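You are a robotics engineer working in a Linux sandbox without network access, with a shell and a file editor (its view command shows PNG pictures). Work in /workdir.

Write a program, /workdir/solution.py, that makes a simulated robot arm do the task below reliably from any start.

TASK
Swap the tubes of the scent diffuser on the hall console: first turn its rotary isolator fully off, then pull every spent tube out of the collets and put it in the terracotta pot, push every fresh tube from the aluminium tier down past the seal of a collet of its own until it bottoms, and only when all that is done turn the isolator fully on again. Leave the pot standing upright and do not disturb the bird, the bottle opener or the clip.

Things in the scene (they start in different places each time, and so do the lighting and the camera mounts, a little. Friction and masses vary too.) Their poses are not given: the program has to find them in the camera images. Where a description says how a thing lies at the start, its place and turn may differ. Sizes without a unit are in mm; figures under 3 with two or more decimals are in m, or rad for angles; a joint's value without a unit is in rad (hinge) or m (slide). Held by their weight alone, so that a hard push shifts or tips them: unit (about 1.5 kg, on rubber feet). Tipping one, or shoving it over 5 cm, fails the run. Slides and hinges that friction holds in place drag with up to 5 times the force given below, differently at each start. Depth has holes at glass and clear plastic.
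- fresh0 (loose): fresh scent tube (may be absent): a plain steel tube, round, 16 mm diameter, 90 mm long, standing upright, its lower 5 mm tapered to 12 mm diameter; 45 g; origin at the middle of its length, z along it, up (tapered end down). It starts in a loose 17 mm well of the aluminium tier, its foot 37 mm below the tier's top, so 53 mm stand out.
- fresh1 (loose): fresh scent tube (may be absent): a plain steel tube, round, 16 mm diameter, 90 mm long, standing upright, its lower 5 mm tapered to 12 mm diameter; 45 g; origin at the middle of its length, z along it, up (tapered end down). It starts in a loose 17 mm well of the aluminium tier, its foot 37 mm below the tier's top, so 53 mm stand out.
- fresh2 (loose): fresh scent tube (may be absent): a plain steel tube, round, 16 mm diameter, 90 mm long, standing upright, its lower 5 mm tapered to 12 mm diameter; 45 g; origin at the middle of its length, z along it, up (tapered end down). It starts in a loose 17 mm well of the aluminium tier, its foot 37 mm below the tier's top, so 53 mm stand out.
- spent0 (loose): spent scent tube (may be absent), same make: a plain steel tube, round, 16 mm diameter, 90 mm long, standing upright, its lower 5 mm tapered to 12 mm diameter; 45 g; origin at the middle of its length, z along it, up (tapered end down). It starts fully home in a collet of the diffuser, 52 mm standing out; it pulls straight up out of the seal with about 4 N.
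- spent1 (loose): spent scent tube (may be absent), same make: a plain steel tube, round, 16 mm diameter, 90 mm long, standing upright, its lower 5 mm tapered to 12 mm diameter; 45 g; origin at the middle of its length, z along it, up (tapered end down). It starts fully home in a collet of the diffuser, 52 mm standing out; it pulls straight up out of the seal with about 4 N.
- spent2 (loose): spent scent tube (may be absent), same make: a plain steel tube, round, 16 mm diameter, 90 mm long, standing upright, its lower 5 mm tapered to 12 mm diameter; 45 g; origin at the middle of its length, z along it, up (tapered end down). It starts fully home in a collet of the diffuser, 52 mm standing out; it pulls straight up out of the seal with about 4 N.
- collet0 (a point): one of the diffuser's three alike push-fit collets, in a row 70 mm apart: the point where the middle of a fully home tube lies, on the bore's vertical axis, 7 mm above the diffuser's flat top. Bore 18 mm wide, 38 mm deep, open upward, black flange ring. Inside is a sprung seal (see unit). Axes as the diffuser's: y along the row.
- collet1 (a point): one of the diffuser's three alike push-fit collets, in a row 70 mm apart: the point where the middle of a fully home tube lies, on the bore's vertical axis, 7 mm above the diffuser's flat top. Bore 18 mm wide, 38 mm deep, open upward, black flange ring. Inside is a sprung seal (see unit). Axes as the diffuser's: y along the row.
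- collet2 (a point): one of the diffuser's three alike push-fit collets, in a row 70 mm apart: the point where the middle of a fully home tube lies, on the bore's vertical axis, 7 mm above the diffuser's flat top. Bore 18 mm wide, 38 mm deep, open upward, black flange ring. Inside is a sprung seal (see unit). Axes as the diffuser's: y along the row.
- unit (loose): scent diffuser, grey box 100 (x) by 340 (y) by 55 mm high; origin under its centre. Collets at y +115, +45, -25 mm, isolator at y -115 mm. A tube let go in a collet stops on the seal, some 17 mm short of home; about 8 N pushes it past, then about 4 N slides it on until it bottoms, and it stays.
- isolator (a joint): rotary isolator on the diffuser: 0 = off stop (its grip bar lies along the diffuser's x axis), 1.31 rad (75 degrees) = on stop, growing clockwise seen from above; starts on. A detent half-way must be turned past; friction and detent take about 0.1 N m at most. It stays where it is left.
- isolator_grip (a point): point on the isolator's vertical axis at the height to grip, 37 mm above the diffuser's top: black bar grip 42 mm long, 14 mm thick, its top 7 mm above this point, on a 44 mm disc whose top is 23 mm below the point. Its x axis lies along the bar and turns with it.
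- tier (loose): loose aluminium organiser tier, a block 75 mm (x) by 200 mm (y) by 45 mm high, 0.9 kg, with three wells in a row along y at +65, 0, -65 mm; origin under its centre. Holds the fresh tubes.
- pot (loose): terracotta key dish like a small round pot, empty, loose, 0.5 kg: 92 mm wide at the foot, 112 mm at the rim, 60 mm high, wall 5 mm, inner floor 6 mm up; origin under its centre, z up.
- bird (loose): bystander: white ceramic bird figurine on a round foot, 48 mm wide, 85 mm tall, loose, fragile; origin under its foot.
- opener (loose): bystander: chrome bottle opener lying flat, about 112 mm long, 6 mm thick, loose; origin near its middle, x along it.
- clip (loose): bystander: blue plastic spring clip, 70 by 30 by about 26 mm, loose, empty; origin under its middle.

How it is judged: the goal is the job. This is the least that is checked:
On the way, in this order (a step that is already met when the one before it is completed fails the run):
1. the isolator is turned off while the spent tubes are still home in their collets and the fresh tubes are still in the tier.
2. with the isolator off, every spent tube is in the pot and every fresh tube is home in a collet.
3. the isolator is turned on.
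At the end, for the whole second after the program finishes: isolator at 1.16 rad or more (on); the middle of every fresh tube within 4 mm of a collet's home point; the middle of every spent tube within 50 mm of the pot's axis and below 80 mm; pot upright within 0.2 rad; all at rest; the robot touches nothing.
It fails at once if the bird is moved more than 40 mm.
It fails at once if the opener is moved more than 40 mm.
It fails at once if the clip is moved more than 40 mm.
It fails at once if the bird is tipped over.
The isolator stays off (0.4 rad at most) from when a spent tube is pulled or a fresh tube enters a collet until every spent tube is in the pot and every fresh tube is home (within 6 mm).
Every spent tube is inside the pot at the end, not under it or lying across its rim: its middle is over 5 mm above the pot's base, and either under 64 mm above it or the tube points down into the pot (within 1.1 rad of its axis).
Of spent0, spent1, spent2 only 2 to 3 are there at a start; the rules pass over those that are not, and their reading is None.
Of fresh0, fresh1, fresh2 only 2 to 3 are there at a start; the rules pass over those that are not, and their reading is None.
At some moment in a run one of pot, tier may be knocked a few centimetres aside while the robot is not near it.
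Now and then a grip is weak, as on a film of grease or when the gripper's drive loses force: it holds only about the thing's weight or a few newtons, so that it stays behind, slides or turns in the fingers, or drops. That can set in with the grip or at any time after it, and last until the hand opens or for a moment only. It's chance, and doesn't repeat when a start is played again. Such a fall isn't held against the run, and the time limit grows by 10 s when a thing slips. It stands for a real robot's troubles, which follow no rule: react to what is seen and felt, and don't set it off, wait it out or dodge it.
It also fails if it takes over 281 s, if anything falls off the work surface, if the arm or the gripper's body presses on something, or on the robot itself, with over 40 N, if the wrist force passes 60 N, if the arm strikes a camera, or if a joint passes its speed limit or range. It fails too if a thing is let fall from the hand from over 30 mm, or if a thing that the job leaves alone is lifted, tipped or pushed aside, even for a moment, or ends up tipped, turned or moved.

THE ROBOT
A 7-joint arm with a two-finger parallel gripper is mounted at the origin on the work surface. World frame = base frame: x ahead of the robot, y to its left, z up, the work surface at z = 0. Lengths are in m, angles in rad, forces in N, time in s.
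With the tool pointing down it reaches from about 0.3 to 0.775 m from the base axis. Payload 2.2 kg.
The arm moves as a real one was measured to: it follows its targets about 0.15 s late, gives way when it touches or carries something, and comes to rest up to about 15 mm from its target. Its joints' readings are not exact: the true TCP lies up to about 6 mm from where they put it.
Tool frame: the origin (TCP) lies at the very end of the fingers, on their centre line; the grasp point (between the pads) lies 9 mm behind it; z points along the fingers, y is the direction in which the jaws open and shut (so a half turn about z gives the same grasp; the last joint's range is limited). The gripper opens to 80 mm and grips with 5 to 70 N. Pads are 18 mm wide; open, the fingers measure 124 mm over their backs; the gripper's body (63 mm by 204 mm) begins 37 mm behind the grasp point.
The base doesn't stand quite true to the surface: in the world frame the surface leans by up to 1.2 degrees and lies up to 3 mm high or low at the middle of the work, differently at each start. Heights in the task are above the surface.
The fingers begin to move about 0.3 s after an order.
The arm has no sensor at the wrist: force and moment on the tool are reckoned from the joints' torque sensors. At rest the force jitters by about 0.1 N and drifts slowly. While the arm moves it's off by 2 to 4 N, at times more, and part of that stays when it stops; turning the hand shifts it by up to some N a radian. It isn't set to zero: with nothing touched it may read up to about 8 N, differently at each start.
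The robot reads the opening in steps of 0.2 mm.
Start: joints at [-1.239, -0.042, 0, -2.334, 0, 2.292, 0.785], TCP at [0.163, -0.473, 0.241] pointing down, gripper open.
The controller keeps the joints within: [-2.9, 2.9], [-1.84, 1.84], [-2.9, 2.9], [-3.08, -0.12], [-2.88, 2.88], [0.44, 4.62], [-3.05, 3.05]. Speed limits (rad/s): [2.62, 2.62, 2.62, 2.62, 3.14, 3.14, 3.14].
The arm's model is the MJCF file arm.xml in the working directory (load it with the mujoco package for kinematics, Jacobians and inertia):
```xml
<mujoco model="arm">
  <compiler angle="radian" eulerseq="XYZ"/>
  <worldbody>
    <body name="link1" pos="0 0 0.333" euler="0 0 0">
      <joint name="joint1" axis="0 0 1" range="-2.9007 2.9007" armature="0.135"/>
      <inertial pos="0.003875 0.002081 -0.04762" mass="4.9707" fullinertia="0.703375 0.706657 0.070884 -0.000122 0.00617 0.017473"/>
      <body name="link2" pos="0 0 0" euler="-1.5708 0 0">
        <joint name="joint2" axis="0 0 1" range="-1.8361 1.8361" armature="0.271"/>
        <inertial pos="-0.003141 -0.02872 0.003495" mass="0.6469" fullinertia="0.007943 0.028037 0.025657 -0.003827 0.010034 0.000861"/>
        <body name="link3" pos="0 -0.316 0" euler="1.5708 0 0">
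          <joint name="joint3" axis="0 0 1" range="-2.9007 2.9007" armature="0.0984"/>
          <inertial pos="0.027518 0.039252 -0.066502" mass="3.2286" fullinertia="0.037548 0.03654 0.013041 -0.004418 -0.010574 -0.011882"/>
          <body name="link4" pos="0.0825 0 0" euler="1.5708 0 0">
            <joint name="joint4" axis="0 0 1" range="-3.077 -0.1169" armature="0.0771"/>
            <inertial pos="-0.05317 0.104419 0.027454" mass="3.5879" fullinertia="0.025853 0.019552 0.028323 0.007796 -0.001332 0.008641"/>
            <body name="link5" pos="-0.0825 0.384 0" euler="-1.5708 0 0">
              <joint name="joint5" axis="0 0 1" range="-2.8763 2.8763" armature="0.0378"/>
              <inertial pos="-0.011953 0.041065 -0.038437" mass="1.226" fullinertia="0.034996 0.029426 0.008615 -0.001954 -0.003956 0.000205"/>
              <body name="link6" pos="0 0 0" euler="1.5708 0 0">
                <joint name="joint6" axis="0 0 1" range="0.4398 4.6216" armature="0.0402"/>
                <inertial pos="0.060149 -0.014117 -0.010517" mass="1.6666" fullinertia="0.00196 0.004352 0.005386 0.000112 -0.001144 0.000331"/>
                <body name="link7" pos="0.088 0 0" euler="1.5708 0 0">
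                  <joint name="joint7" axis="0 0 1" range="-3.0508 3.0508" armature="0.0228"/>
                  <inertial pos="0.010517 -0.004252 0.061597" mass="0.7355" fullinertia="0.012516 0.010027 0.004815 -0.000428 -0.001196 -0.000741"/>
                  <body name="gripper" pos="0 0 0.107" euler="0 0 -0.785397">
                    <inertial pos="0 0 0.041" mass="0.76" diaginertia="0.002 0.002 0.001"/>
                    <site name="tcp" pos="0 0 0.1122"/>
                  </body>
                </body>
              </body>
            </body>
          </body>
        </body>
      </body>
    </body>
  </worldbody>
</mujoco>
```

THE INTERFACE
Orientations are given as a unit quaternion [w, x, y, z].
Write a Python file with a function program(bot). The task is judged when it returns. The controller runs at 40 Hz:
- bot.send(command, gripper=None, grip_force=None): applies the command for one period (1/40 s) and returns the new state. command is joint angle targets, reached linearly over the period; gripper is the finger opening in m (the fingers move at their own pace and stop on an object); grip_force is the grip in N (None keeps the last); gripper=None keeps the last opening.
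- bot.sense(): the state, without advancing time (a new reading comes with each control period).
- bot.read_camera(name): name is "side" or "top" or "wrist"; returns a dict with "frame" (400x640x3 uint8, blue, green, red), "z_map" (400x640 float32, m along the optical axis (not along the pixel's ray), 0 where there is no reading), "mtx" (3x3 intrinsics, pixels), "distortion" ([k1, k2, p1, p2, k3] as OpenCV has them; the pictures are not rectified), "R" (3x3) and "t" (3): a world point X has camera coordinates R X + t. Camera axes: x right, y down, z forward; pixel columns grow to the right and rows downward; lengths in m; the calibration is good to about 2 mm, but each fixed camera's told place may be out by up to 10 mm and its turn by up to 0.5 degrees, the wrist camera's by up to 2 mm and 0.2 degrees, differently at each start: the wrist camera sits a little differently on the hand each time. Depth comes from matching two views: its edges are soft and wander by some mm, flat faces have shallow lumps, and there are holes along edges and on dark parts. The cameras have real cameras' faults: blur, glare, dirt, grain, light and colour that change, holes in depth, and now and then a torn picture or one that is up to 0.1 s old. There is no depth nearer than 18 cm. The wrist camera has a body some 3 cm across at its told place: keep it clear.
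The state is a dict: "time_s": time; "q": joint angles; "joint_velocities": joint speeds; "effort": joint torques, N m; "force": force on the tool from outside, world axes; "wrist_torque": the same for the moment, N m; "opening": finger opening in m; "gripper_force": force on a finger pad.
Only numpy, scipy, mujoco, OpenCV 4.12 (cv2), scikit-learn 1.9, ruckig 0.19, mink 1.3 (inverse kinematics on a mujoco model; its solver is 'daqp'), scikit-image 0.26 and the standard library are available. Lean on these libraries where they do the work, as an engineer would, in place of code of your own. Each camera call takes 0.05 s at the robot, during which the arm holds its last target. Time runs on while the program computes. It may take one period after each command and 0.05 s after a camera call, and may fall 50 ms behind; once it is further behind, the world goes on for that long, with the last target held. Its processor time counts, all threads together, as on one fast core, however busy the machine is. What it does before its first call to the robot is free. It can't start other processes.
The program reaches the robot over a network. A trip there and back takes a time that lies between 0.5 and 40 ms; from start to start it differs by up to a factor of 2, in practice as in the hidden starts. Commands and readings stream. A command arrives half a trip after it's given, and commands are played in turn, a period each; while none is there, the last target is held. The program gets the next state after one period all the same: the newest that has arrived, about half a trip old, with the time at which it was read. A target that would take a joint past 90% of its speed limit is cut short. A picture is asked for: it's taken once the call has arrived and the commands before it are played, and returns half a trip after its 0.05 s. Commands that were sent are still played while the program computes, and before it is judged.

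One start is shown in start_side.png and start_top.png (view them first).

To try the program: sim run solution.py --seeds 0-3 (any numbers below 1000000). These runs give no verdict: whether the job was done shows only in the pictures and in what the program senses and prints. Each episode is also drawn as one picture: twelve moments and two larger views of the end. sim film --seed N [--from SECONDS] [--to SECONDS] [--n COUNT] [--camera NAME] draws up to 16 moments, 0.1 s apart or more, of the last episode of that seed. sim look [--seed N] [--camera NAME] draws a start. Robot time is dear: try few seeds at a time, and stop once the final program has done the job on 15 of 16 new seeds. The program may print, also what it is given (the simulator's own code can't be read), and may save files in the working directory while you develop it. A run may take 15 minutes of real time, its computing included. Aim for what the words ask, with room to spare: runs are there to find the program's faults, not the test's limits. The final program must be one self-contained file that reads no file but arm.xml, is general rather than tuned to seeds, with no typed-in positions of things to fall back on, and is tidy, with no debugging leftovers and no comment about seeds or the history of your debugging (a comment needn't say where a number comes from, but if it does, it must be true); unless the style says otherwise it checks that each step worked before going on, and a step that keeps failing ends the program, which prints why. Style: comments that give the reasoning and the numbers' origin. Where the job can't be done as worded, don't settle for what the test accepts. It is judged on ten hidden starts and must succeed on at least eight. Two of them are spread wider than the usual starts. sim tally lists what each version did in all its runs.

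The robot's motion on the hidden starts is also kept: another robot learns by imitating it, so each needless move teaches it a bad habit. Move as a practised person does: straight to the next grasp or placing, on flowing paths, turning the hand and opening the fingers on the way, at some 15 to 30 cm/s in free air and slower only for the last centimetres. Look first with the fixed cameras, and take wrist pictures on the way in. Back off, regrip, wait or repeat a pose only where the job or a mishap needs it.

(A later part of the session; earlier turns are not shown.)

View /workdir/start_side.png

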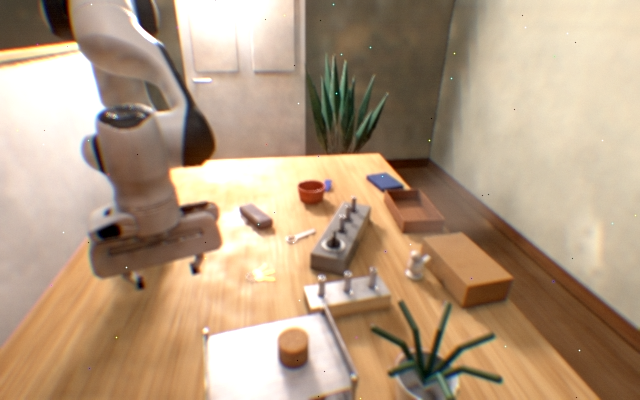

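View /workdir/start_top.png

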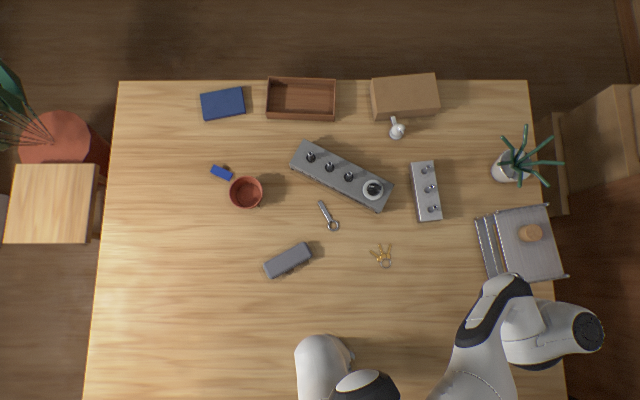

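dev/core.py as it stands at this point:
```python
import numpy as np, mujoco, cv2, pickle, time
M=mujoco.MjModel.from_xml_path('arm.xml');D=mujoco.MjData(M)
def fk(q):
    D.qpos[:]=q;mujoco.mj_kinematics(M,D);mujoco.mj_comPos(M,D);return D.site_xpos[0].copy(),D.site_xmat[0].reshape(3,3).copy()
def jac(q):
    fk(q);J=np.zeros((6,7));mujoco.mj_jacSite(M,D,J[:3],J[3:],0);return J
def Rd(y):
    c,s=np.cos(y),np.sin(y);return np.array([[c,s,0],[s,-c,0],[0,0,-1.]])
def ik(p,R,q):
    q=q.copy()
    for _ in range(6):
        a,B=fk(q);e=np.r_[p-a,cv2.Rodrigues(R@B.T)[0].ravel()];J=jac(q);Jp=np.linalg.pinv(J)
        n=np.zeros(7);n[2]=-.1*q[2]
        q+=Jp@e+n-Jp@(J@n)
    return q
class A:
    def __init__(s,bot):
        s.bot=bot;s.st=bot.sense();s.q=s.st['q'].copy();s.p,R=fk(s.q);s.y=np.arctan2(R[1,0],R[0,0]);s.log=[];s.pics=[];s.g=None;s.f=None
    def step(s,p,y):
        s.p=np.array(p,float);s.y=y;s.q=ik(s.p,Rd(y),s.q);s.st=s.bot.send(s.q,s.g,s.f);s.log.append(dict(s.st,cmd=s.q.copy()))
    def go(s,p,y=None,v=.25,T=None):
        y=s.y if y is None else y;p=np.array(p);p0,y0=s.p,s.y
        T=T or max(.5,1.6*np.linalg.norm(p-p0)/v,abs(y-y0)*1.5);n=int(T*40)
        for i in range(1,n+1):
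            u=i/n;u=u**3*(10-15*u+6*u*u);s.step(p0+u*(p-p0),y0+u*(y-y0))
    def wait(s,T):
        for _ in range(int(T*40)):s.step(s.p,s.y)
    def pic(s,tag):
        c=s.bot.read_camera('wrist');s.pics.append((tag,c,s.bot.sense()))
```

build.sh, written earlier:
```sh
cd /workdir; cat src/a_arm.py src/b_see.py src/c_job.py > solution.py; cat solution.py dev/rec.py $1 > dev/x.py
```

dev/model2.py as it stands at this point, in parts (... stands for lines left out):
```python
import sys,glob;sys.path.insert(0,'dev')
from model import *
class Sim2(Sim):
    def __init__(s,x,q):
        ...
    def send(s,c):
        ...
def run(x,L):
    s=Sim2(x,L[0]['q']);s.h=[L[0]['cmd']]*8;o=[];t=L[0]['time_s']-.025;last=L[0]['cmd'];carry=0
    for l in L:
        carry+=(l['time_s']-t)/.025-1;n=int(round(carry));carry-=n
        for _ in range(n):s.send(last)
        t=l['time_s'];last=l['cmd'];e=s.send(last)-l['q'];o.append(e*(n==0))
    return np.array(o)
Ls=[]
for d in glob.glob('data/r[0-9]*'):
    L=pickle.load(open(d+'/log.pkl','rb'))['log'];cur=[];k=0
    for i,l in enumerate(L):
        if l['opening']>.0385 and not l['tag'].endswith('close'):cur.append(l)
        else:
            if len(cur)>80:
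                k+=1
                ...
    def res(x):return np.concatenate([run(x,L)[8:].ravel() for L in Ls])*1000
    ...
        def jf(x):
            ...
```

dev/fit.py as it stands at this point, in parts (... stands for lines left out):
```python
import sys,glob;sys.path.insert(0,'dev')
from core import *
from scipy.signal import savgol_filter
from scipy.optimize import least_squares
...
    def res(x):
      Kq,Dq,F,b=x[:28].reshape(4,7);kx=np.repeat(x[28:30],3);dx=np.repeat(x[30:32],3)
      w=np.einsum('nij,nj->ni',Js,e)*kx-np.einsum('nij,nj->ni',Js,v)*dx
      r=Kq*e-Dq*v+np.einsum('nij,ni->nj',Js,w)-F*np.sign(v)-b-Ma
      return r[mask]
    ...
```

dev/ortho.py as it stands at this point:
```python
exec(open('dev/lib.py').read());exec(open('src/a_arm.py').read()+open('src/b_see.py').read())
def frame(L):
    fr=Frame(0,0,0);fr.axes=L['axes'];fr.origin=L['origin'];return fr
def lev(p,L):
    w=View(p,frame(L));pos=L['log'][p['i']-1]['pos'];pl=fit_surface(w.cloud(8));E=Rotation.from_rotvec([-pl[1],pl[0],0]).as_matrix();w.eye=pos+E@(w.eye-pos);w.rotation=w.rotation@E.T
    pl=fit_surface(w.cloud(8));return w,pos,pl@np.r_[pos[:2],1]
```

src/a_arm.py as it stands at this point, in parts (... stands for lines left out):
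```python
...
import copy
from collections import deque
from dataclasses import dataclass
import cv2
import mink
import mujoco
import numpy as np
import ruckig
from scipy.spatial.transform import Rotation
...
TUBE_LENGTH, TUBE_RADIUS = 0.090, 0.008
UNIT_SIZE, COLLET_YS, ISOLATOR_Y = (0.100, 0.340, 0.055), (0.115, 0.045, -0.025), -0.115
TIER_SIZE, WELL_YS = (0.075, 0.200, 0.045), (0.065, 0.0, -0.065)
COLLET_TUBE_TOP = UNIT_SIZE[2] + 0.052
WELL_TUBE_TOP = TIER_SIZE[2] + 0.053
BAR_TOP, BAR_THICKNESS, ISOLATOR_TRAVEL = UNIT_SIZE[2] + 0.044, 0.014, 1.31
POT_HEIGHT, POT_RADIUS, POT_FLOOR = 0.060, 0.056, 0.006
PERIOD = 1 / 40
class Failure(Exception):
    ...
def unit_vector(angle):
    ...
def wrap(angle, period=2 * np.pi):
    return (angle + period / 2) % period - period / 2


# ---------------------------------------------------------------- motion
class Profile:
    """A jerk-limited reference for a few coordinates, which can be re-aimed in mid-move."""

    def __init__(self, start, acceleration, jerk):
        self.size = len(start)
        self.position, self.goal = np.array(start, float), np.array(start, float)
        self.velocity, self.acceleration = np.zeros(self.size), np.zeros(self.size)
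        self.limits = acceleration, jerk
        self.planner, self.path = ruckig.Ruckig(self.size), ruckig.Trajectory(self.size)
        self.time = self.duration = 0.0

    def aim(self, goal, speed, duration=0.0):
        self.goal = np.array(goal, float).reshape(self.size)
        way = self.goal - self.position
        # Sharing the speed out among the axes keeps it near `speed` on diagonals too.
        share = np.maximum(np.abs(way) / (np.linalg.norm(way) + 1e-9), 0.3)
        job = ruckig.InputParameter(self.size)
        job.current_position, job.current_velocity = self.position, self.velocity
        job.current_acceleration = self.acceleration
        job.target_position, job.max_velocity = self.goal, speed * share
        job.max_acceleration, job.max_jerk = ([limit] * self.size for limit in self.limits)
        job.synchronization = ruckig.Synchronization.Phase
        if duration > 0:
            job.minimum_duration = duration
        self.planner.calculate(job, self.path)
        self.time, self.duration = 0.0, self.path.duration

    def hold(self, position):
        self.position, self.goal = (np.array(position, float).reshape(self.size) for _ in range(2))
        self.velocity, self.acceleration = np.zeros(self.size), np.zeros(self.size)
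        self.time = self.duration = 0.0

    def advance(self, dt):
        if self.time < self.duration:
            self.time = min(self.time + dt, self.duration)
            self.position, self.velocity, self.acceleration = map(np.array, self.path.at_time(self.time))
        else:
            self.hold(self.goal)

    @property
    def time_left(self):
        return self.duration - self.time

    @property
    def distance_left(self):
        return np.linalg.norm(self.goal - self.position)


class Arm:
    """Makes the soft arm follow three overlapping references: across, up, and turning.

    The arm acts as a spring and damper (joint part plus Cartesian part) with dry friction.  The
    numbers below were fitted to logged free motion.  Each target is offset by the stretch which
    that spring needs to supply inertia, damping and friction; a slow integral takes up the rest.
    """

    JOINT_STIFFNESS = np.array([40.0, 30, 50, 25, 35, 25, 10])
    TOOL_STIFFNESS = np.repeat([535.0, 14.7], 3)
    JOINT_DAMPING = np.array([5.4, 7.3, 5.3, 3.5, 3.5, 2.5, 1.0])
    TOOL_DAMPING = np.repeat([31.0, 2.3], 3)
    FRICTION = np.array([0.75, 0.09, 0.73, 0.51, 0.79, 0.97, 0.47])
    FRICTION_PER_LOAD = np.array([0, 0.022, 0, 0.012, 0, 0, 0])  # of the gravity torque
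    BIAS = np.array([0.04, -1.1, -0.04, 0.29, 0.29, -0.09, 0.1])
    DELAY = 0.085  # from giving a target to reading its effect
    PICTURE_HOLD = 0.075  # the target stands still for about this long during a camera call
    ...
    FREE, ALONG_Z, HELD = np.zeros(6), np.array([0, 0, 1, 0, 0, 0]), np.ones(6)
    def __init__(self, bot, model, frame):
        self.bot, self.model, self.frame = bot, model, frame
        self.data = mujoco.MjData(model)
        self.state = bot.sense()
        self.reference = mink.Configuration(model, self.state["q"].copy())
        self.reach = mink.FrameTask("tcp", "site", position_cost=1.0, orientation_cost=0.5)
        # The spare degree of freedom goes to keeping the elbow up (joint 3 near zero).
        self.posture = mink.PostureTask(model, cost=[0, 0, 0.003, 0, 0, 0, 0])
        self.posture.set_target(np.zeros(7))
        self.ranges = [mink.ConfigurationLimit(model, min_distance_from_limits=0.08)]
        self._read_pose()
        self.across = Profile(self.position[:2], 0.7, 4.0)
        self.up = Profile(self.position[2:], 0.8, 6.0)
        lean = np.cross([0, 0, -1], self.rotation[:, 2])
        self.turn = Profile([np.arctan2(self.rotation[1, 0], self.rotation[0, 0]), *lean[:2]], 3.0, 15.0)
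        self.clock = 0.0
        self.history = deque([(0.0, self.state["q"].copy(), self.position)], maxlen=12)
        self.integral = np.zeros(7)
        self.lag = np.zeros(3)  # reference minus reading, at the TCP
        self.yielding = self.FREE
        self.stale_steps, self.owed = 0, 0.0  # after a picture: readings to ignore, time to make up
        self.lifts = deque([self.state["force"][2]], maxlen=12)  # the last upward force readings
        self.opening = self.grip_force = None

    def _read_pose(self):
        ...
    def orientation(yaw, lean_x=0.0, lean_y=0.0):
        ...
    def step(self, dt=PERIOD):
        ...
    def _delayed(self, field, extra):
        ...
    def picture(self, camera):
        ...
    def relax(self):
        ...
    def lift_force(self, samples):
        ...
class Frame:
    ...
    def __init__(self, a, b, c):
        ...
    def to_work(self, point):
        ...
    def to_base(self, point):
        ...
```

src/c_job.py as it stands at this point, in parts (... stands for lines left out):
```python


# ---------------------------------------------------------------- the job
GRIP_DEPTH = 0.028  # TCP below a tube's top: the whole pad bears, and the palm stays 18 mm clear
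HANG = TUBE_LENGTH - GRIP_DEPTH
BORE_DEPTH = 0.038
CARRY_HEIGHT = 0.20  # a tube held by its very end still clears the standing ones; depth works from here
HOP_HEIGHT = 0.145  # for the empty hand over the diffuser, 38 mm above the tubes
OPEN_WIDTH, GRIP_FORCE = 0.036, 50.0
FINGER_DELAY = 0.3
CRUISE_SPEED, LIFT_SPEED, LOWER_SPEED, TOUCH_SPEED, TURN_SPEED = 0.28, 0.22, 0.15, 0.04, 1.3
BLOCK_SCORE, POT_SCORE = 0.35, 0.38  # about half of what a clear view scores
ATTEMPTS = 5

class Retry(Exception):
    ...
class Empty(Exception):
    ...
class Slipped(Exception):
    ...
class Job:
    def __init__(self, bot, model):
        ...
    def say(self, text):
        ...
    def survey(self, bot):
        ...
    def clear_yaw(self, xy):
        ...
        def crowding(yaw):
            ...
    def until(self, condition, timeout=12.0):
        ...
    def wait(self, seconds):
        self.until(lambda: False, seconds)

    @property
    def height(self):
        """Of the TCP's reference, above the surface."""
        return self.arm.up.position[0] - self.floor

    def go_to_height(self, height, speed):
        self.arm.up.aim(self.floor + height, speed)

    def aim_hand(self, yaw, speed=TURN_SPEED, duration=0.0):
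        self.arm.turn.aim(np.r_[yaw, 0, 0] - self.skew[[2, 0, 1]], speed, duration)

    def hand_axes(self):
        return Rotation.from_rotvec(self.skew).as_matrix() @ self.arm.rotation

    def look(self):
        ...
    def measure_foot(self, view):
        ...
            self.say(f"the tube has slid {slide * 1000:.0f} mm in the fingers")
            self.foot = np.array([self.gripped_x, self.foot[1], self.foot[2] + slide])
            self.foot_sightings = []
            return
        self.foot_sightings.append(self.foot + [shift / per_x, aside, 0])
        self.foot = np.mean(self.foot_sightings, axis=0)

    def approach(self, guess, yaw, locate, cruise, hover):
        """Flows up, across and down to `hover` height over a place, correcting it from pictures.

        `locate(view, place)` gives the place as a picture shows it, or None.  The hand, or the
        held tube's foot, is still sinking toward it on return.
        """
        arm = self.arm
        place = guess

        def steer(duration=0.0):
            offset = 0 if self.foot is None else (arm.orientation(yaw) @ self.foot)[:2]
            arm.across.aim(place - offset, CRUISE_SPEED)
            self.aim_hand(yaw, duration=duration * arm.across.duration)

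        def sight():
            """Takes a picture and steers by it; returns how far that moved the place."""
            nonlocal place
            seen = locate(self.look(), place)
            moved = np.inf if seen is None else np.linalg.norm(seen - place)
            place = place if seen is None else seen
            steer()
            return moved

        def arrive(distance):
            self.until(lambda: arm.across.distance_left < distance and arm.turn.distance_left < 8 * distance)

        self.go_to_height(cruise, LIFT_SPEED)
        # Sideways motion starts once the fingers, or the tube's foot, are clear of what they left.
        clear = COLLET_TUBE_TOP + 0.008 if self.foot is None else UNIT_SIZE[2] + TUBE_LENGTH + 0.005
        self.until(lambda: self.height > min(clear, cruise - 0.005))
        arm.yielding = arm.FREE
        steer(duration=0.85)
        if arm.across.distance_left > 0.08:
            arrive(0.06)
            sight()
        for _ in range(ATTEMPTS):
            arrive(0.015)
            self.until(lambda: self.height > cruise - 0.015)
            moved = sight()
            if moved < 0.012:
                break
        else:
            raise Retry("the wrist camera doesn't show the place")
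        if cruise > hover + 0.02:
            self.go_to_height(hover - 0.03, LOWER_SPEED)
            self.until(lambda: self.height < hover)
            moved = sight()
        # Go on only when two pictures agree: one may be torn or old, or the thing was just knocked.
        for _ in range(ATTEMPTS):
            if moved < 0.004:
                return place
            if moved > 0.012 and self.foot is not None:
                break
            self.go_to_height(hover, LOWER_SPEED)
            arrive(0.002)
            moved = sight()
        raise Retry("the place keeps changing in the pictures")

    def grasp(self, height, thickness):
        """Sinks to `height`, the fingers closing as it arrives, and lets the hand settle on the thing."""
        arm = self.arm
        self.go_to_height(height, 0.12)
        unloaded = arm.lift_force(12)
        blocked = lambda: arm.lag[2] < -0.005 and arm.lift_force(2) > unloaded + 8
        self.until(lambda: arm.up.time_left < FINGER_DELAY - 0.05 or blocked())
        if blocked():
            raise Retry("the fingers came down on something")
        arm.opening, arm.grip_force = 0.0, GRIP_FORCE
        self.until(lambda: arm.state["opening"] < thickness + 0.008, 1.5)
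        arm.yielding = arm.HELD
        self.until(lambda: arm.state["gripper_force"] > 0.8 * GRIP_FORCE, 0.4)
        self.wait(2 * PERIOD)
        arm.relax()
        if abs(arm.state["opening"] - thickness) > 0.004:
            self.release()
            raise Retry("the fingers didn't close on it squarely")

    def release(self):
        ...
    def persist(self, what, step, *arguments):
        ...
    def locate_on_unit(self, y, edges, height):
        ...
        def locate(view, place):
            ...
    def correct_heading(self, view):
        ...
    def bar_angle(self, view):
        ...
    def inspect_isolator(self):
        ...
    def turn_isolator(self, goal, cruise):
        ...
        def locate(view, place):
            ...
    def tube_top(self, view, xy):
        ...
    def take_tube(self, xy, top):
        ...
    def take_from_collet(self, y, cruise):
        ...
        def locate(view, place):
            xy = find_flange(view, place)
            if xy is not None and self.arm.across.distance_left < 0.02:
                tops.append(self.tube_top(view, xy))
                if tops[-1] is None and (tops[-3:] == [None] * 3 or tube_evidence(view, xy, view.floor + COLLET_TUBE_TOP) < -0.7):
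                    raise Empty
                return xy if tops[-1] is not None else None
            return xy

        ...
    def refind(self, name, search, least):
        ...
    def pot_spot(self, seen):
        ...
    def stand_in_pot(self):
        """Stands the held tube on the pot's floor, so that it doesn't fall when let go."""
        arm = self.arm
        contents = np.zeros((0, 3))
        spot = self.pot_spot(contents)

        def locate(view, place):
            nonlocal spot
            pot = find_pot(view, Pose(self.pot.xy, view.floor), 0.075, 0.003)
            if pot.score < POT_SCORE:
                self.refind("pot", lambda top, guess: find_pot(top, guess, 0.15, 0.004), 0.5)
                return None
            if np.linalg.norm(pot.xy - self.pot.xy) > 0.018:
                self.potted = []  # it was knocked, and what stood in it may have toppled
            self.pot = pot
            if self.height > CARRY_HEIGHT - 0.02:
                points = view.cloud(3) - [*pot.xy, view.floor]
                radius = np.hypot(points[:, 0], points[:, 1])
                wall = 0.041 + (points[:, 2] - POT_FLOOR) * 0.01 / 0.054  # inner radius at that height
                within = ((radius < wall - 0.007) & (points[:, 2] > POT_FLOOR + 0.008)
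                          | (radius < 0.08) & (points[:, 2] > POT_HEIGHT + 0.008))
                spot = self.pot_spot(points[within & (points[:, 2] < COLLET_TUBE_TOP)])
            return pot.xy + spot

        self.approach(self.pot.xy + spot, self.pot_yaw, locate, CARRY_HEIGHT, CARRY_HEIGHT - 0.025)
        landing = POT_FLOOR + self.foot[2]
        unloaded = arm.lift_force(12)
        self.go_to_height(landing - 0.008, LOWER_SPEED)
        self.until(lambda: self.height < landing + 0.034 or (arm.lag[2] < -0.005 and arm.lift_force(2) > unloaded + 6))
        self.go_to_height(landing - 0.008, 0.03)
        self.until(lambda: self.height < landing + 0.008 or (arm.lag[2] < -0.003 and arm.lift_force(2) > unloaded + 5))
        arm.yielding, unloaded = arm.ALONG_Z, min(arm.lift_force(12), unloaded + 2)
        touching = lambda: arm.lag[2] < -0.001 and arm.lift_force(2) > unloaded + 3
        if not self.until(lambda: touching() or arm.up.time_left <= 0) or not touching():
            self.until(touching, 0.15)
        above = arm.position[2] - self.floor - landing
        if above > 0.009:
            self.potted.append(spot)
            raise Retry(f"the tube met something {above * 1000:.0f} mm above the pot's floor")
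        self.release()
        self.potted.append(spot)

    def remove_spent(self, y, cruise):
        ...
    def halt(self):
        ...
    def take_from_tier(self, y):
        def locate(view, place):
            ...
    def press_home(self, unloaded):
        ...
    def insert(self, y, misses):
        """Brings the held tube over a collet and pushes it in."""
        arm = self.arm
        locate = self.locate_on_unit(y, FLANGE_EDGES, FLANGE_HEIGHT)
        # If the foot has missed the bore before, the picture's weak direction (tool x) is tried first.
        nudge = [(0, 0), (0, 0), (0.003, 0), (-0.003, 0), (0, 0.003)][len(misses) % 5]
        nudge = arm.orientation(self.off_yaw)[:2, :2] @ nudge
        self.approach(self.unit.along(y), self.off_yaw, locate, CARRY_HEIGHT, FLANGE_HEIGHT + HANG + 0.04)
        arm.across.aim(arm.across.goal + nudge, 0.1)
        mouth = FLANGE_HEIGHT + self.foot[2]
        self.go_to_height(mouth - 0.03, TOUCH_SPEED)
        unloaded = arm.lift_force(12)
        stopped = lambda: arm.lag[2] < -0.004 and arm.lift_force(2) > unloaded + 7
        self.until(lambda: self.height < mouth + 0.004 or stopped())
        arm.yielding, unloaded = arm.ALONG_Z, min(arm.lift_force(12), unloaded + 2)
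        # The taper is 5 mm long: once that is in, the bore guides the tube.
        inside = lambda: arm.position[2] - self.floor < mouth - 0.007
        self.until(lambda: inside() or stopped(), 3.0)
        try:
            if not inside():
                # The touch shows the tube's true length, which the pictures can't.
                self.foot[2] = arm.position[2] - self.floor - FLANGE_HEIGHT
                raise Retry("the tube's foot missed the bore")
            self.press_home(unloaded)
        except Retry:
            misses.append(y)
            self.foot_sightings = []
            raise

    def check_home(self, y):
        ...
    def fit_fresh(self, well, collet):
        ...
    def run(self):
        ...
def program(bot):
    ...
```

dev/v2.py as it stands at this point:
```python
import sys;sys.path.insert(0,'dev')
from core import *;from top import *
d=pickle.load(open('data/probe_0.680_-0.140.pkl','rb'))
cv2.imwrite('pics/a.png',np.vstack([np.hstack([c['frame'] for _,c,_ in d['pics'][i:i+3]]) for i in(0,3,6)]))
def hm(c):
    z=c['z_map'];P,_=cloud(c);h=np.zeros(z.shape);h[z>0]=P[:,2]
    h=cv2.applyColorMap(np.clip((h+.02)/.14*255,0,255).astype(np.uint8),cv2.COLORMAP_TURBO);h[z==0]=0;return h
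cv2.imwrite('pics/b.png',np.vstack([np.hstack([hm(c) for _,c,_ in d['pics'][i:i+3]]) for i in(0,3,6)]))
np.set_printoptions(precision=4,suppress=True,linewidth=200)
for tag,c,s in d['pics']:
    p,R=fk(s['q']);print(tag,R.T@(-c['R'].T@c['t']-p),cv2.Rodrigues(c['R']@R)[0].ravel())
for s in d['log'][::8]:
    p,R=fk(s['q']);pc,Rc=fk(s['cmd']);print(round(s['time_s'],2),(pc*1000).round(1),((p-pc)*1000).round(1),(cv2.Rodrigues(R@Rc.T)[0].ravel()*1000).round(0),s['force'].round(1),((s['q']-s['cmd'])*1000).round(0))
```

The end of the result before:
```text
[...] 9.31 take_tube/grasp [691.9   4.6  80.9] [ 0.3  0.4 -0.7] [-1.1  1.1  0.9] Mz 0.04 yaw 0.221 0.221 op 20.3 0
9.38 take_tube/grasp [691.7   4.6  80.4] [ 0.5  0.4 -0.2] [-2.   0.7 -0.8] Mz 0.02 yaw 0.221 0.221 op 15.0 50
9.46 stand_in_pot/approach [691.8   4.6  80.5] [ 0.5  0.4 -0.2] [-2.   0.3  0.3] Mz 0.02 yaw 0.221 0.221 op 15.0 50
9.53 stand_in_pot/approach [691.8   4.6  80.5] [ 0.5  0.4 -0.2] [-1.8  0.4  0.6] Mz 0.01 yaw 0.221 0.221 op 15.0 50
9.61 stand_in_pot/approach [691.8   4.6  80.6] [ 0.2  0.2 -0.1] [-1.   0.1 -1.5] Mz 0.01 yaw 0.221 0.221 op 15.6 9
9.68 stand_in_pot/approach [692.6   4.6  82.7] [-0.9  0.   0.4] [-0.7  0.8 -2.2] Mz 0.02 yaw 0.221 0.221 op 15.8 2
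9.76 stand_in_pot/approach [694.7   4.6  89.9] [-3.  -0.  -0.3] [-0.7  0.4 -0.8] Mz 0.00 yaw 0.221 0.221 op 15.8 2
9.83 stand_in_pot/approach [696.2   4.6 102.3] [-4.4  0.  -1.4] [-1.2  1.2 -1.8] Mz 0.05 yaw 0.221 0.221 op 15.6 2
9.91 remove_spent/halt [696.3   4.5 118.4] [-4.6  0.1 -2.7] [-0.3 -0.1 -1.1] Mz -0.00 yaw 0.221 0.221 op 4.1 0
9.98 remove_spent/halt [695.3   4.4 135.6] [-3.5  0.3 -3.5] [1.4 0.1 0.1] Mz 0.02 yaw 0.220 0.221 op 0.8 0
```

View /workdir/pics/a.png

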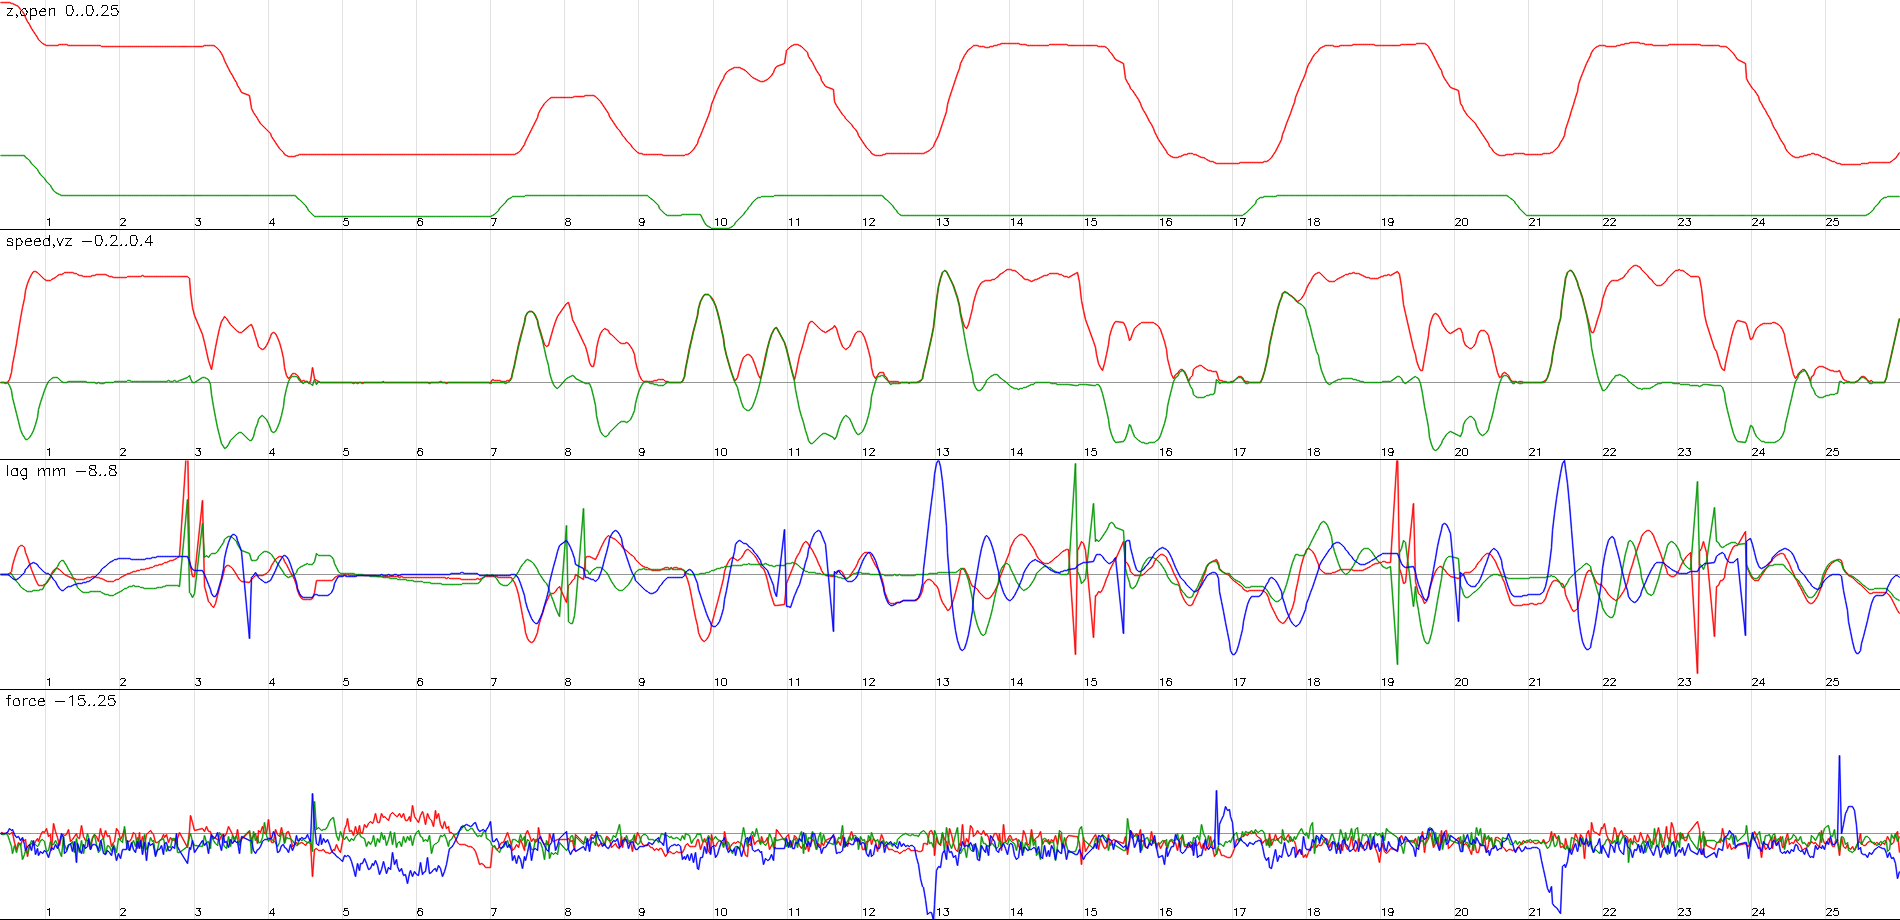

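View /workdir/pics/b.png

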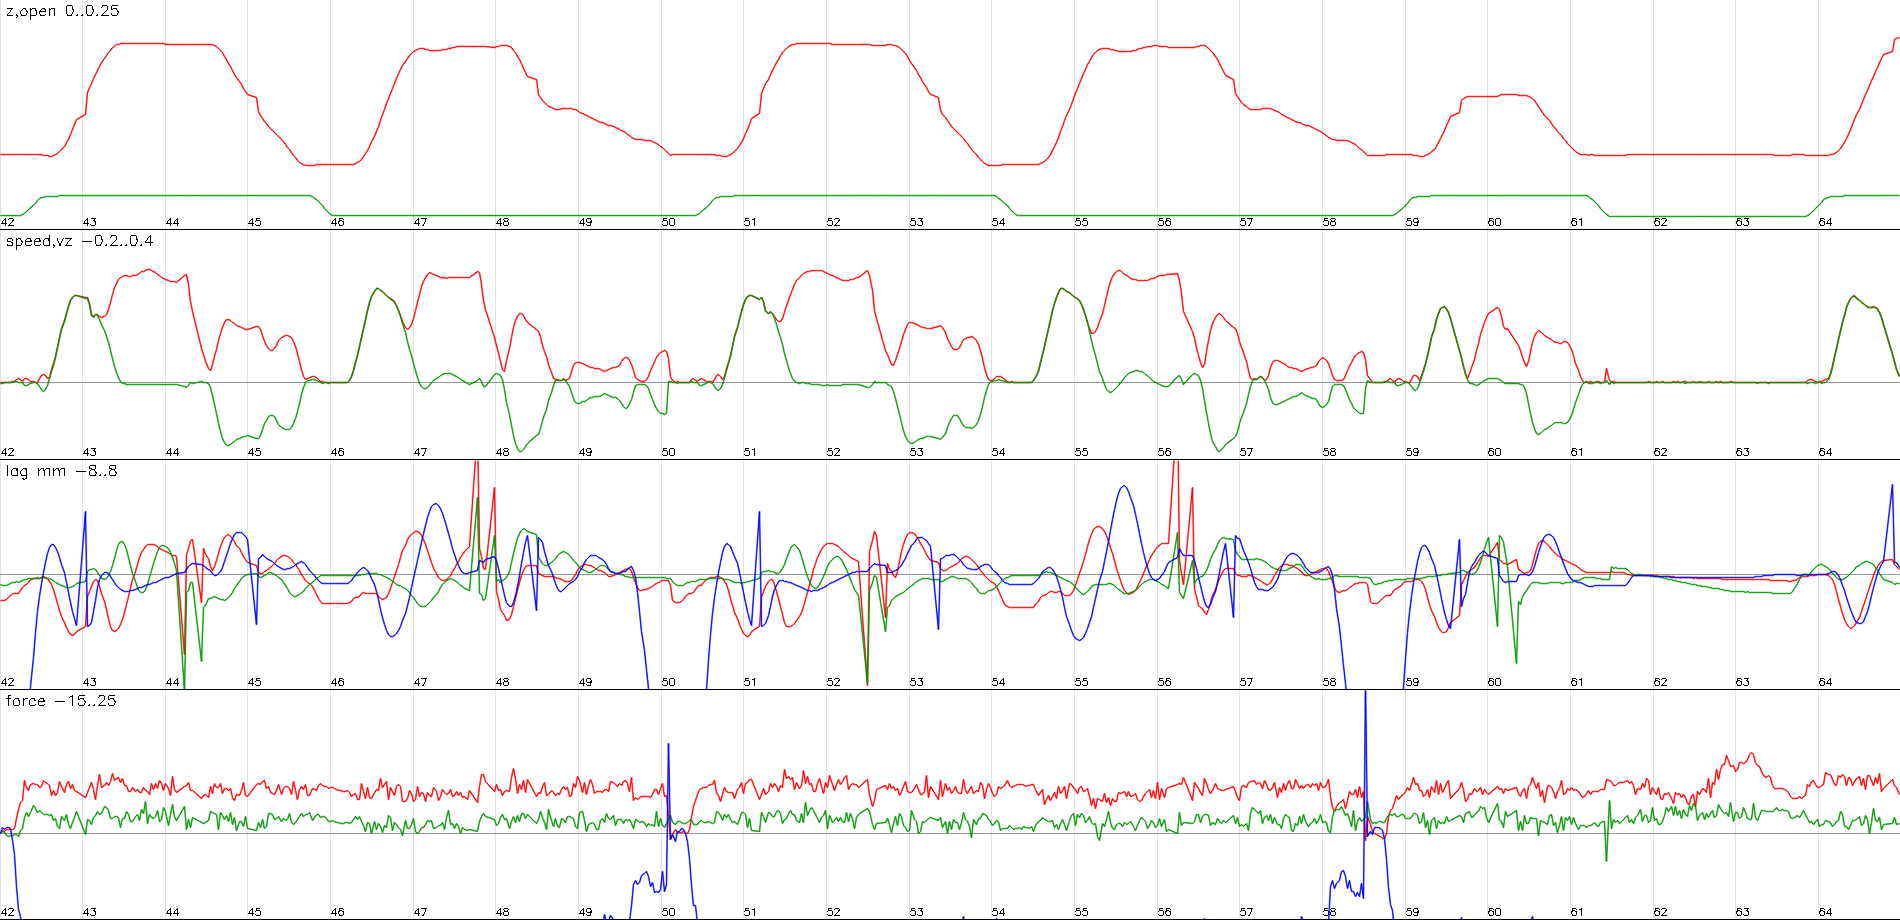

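```bash
cd /workdir; export OMP_NUM_THREADS=1 OPENBLAS_NUM_THREADS=1; cat > dev/inv.py <<'E'
# direct fit of the inverse model on free motion: cmd(t-d) = q + K^-1 (...)
import sys,glob;sys.path.insert(0,'dev')
from core import *
from scipy.signal import savgol_filter as sg
from scipy.optimize import least_squares
np.set_printoptions(precision=3,suppress=True,linewidth=200)
KQ=np.array([40,30,50,25,35,25,10.])
for d in sorted(glob.glob('data/r[0-9]*')):
  L=[l for l in pickle.load(open(d+'/log.pkl','rb'))['log']];t=np.array([s['time_s'] for s in L]);q=np.array([s['q'] for s in L]);v=np.array([s['joint_velocities'] for s in L]);c=np.array([s['cmd'] for s in L])
  a=sg(v,5,2,deriv=1,delta=.025,axis=0);free=np.array([(s['opening']>.03 or s['pos'][2]>.13) for s in L]);bad=np.r_[0,np.diff(t)>.03]|~free
  good=np.convolve(bad,np.ones(11),'same')==0
  Js=[];Ma=[];G=[]
  for x,w,aa in zip(q,v,a):
    Js.append(jac(x));D.qvel[:]=0;mujoco.mj_forward(M,D);o=np.zeros(7);mujoco.mj_mulM(M,D,o,aa);Ma.append(o);G.append(abs(D.qfrc_bias))
  Js,Ma,G=map(np.array,(Js,Ma,G));good&=np.linalg.norm(np.einsum('nij,nj->ni',Js[:,:3],v),axis=1)>.02
  n=np.arange(len(t));Js,Ma,G,vv,qq=Js[good],Ma[good],G[good],v[good],q[good]
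  Dq=np.array([5.4,7.3,5.3,3.5,3.5,2.5,1]);F=np.array([.75,.09,.73,.51,.79,.97,.47])+G*[0,.022,0,.012,0,0,0];B=np.array([.04,-1.1,-.04,.29,.29,-.09,.1])
  K=np.diag(KQ)+np.einsum('nij,i,nik->njk',Js,np.repeat([535,14.7],3),Js);Dx=np.einsum('nij,i,nik,nk->nj',Js,np.repeat([31,2.3],3),Js,vv)
  def res(x):
    cc=np.stack([np.interp(n[good]-x[0],n,c[:,j]) for j in range(7)],1)
    tau=x[1]*Ma+x[2]*Dq*vv+x[3]*Dx+x[4]*F*np.tanh(vv/.012)+B+x[5:12]
    e=cc-qq-np.linalg.solve(K,tau[...,None])[...,0];return np.r_[np.einsum('nij,nj->ni',Js[:,:3],e).ravel()*1000,x[5:]*5]
  x0=np.r_[3.4,1,1,1,.9,np.zeros(7)];r=least_squares(res,x0,diff_step=1e-3,loss='soft_l1');print(d,good.sum(),res(x0).std(),r.fun.std(),r.x)
  for dl in(2.5,3,3.5):
    r=least_squares(lambda x:res(np.r_[dl,x]),x0[1:],loss='soft_l1');print('  ',dl,round(r.fun.std(),2),r.x)
E
python dev/inv.py
```

```text
data/r120_4786 659 1.8921414185086247 1.3646815403684032 [ 4.488  0.702  0.952  0.301  1.061  0.008 -0.156 -0.07   0.073  2.277 -0.043 -0.483]
   2.5 2.01 [ 1.056  1.027  1.192  1.237  0.019 -0.018 -0.214  0.26   2.882 -0.424 -0.456]
   3 1.74 [ 0.966  1.003  0.965  1.189  0.019 -0.05  -0.156  0.222  2.771 -0.348 -0.489]
   3.5 1.52 [ 0.875  0.985  0.741  1.128  0.024 -0.121 -0.114  0.18   2.642 -0.211 -0.513]
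data/r2065_1050 980 2.132793593495088 1.6346785502075336 [ 5.022  0.607  0.954  0.033  1.05  -0.076  0.004 -0.078  0.106  0.185 -0.374  0.112]
   2.5 2.2 [ 1.061  1.159  1.176  1.106  0.117  0.335 -0.366  0.51   0.15  -1.31   0.199]
   3 1.95 [ 0.967  1.122  0.945  1.079  0.056  0.225 -0.276  0.441  0.142 -1.088  0.181]
   3.5 1.76 [ 0.875  1.085  0.716  1.048  0.009  0.072 -0.204  0.368  0.14  -0.783  0.169]
data/r237_512 818 2.5499788839260664 1.2971262813148547 [ 4.281  0.674  0.933  0.203  1.102 -0.147 -0.225 -0.024  0.071  1.096  0.134 -0.099]
   2.5 1.79 [ 0.985  1.017  1.011  1.223 -0.502 -0.239 -0.084  0.241  2.998  0.005 -0.184]
   3 1.55 [ 0.891  0.983  0.785  1.189 -0.369 -0.296 -0.073  0.183  2.362  0.14  -0.166]
   3.5 1.37 [ 0.8    0.956  0.558  1.152 -0.261 -0.34  -0.057  0.126  1.784  0.256 -0.137]
data/r2905_3347 622 2.5663973219266483 1.52336695376123 [ 4.352  0.664  0.978  0.192  1.064  0.173  0.067 -0.104  0.245 -0.367 -0.753  0.015]
   2.5 1.96 [ 0.992  1.122  1.013  1.122  0.204  0.439 -0.128  0.589 -0.134 -1.547  0.023]
   3 1.75 [ 0.902  1.093  0.788  1.078  0.191  0.274 -0.132  0.494 -0.173 -1.267  0.022]
   3.5 1.61 [ 0.812  1.058  0.565  1.05   0.185  0.161 -0.129  0.407 -0.236 -1.045  0.022]
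```

```bash
cd /workdir; python - <<'E'
s=open('src/a_arm.py').read()
s=s.replace("def aim(self, goal, speed, duration=0.0):","def aim(self, goal, speed, duration=0.0, vigour=1.0):")
s=s.replace("([limit] * self.size for limit in self.limits)","([vigour * limit] * self.size for limit in self.limits)")
s=s.replace("np.repeat([31.0, 2.3], 3)","np.repeat([25.0, 2.0], 3)").replace("Profile(self.position[2:], 0.8, 6.0)","Profile(self.position[2:], 0.7, 4.0)")
open('src/a_arm.py','w').write(s)
s=open('src/c_job.py').read()
s=s.replace("""    def go_to_height(self, height, speed):
        self.arm.up.aim(self.floor + height, speed)
""","""    def go_to_height(self, height, speed):
        # Slowing down for a touch is done gently, or the soft arm would bob.
        self.arm.up.aim(self.floor + height, speed, vigour=0.45 if speed <= TOUCH_SPEED else 1.0)
""")
a=s.index("        if arm.across.distance_left > 0.08:");b=s.index("        # Go on only when two")
s=s[:a]+'''        if arm.across.distance_left > 0.12:
            arrive(0.095)
            sight()
        for attempt in range(ATTEMPTS):
            arrive(0.01 if attempt else 0.045)
            self.until(lambda: self.height > cruise - 0.015)
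            moved = sight()
            if moved < 0.015:
                break
        else:
            raise Retry("the wrist camera doesn't show the place")
        arrive(0.03)
        self.go_to_height(hover - 0.055, speed)
        self.until(lambda: self.height < hover)
        moved = sight()
'''+s[b:]
s=s.replace("def approach(self, guess, yaw, locate, cruise, hover):","def approach(self, guess, yaw, locate, cruise, hover, speed=LOWER_SPEED):")
s=s.replace("FLANGE_HEIGHT + HANG + 0.04)","FLANGE_HEIGHT + HANG + 0.05, 0.12)")
s=s.replace("self.height < landing + 0.034 or","self.height < landing + 0.047 or").replace("self.go_to_height(landing - 0.008, 0.03)","self.go_to_height(landing - 0.012, TOUCH_SPEED)").replace("self.go_to_height(landing - 0.008, LOWER_SPEED)","self.go_to_height(landing - 0.012, LOWER_SPEED)")
s=s.replace("self.go_to_height(height, 0.12)","self.go_to_height(height, LOWER_SPEED)")
s=s.replace("HOP_HEIGHT = 0.145  # for the empty hand over the diffuser, 38 mm above the tubes","HOP_HEIGHT = 0.15  # for the empty hand over the diffuser, 43 mm above the tubes")
s=s.replace("if xy is not None and self.arm.across.distance_left < 0.02:","if xy is not None and self.arm.across.distance_left < 0.03:")
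open('src/c_job.py','w').write(s)
E
cat > dev/drop.py <<'E'

def _run(s):
    a=s.arm;s.isolator=ISOLATOR_TRAVEL;a.opening=OPEN_WIDTH
    for y in s.fresh[:2]:
        s.take_from_tier(y);s.go_to_height(.2,.2);s.until(lambda:s.height>.15);a.yielding=a.FREE;s.foot=None
        a.across.aim(s.unit.along(.045),.28);s.until(lambda:a.across.distance_left<.2);a.opening=.03;s.until(lambda:a.state['opening']>.017)
        s.halt();s.go_to_height(.3,.2);s.wait(.8);s.look();s.wait(1);s.look();s.wait(2);s.look();a.picture('top')
Job.run=_run
E
sh dev/build.sh dev/drop.py; mv data/r[0-9]* data/old/; time sim run dev/x.py --seeds 4-7;  python - <<'E'
exec(open('dev/lib.py').read())
ims=[]
for d in glob.glob('data/r[0-9]*'):
    L,P=load(d);k=[i for i,p in enumerate(P) if p['name']=='top'][-1];ims+=[P[k-3]['frame'],P[k-1]['frame'],P[k]['frame']]
sheet(ims,3,'pics/a.png')
E
```

View /workdir/pics/a.png

```text
seed 4: ran (21.42 s, 0.32 s of it while the program computed)
  peaks (forces smoothed over 0.04 s; joint_speed as a share of its limit): {'wrist_N': 3.59, 'joint_speed': 0.26}
  printed:
    saved data/r6339_1493
seed 5: ran (22.29 s, 0.12 s of it while the program computed)
  peaks (forces smoothed over 0.04 s; joint_speed as a share of its limit): {'wrist_N': 5.27, 'joint_speed': 1.0}
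  printed:
    saved data/r165_3598
seed 6: ran (21.64 s, 0.37 s of it while the program computed)
  peaks (forces smoothed over 0.04 s; joint_speed as a share of its limit): {'wrist_N': 3.38, 'joint_speed': 0.32}
  printed:
    saved data/r824_5164
seed 7: ran (20.44 s, 0.2 s of it while the program computed)
  peaks (forces smoothed over 0.04 s; joint_speed as a share of its limit): {'wrist_N': 2.39, 'joint_speed': 0.24}
  printed:
    saved data/r1225_3494
seed 4 drawn, picture: /workdir/pics/film_31_4.png
seed 5 drawn, picture: /workdir/pics/film_31_5.png
seed 6 drawn, picture: /workdir/pics/film_31_6.png
seed 7 drawn, picture: /workdir/pics/film_31_7.png
4 run

real	1m21.505s
user	0m0.049s
sys	0m0.017s
```

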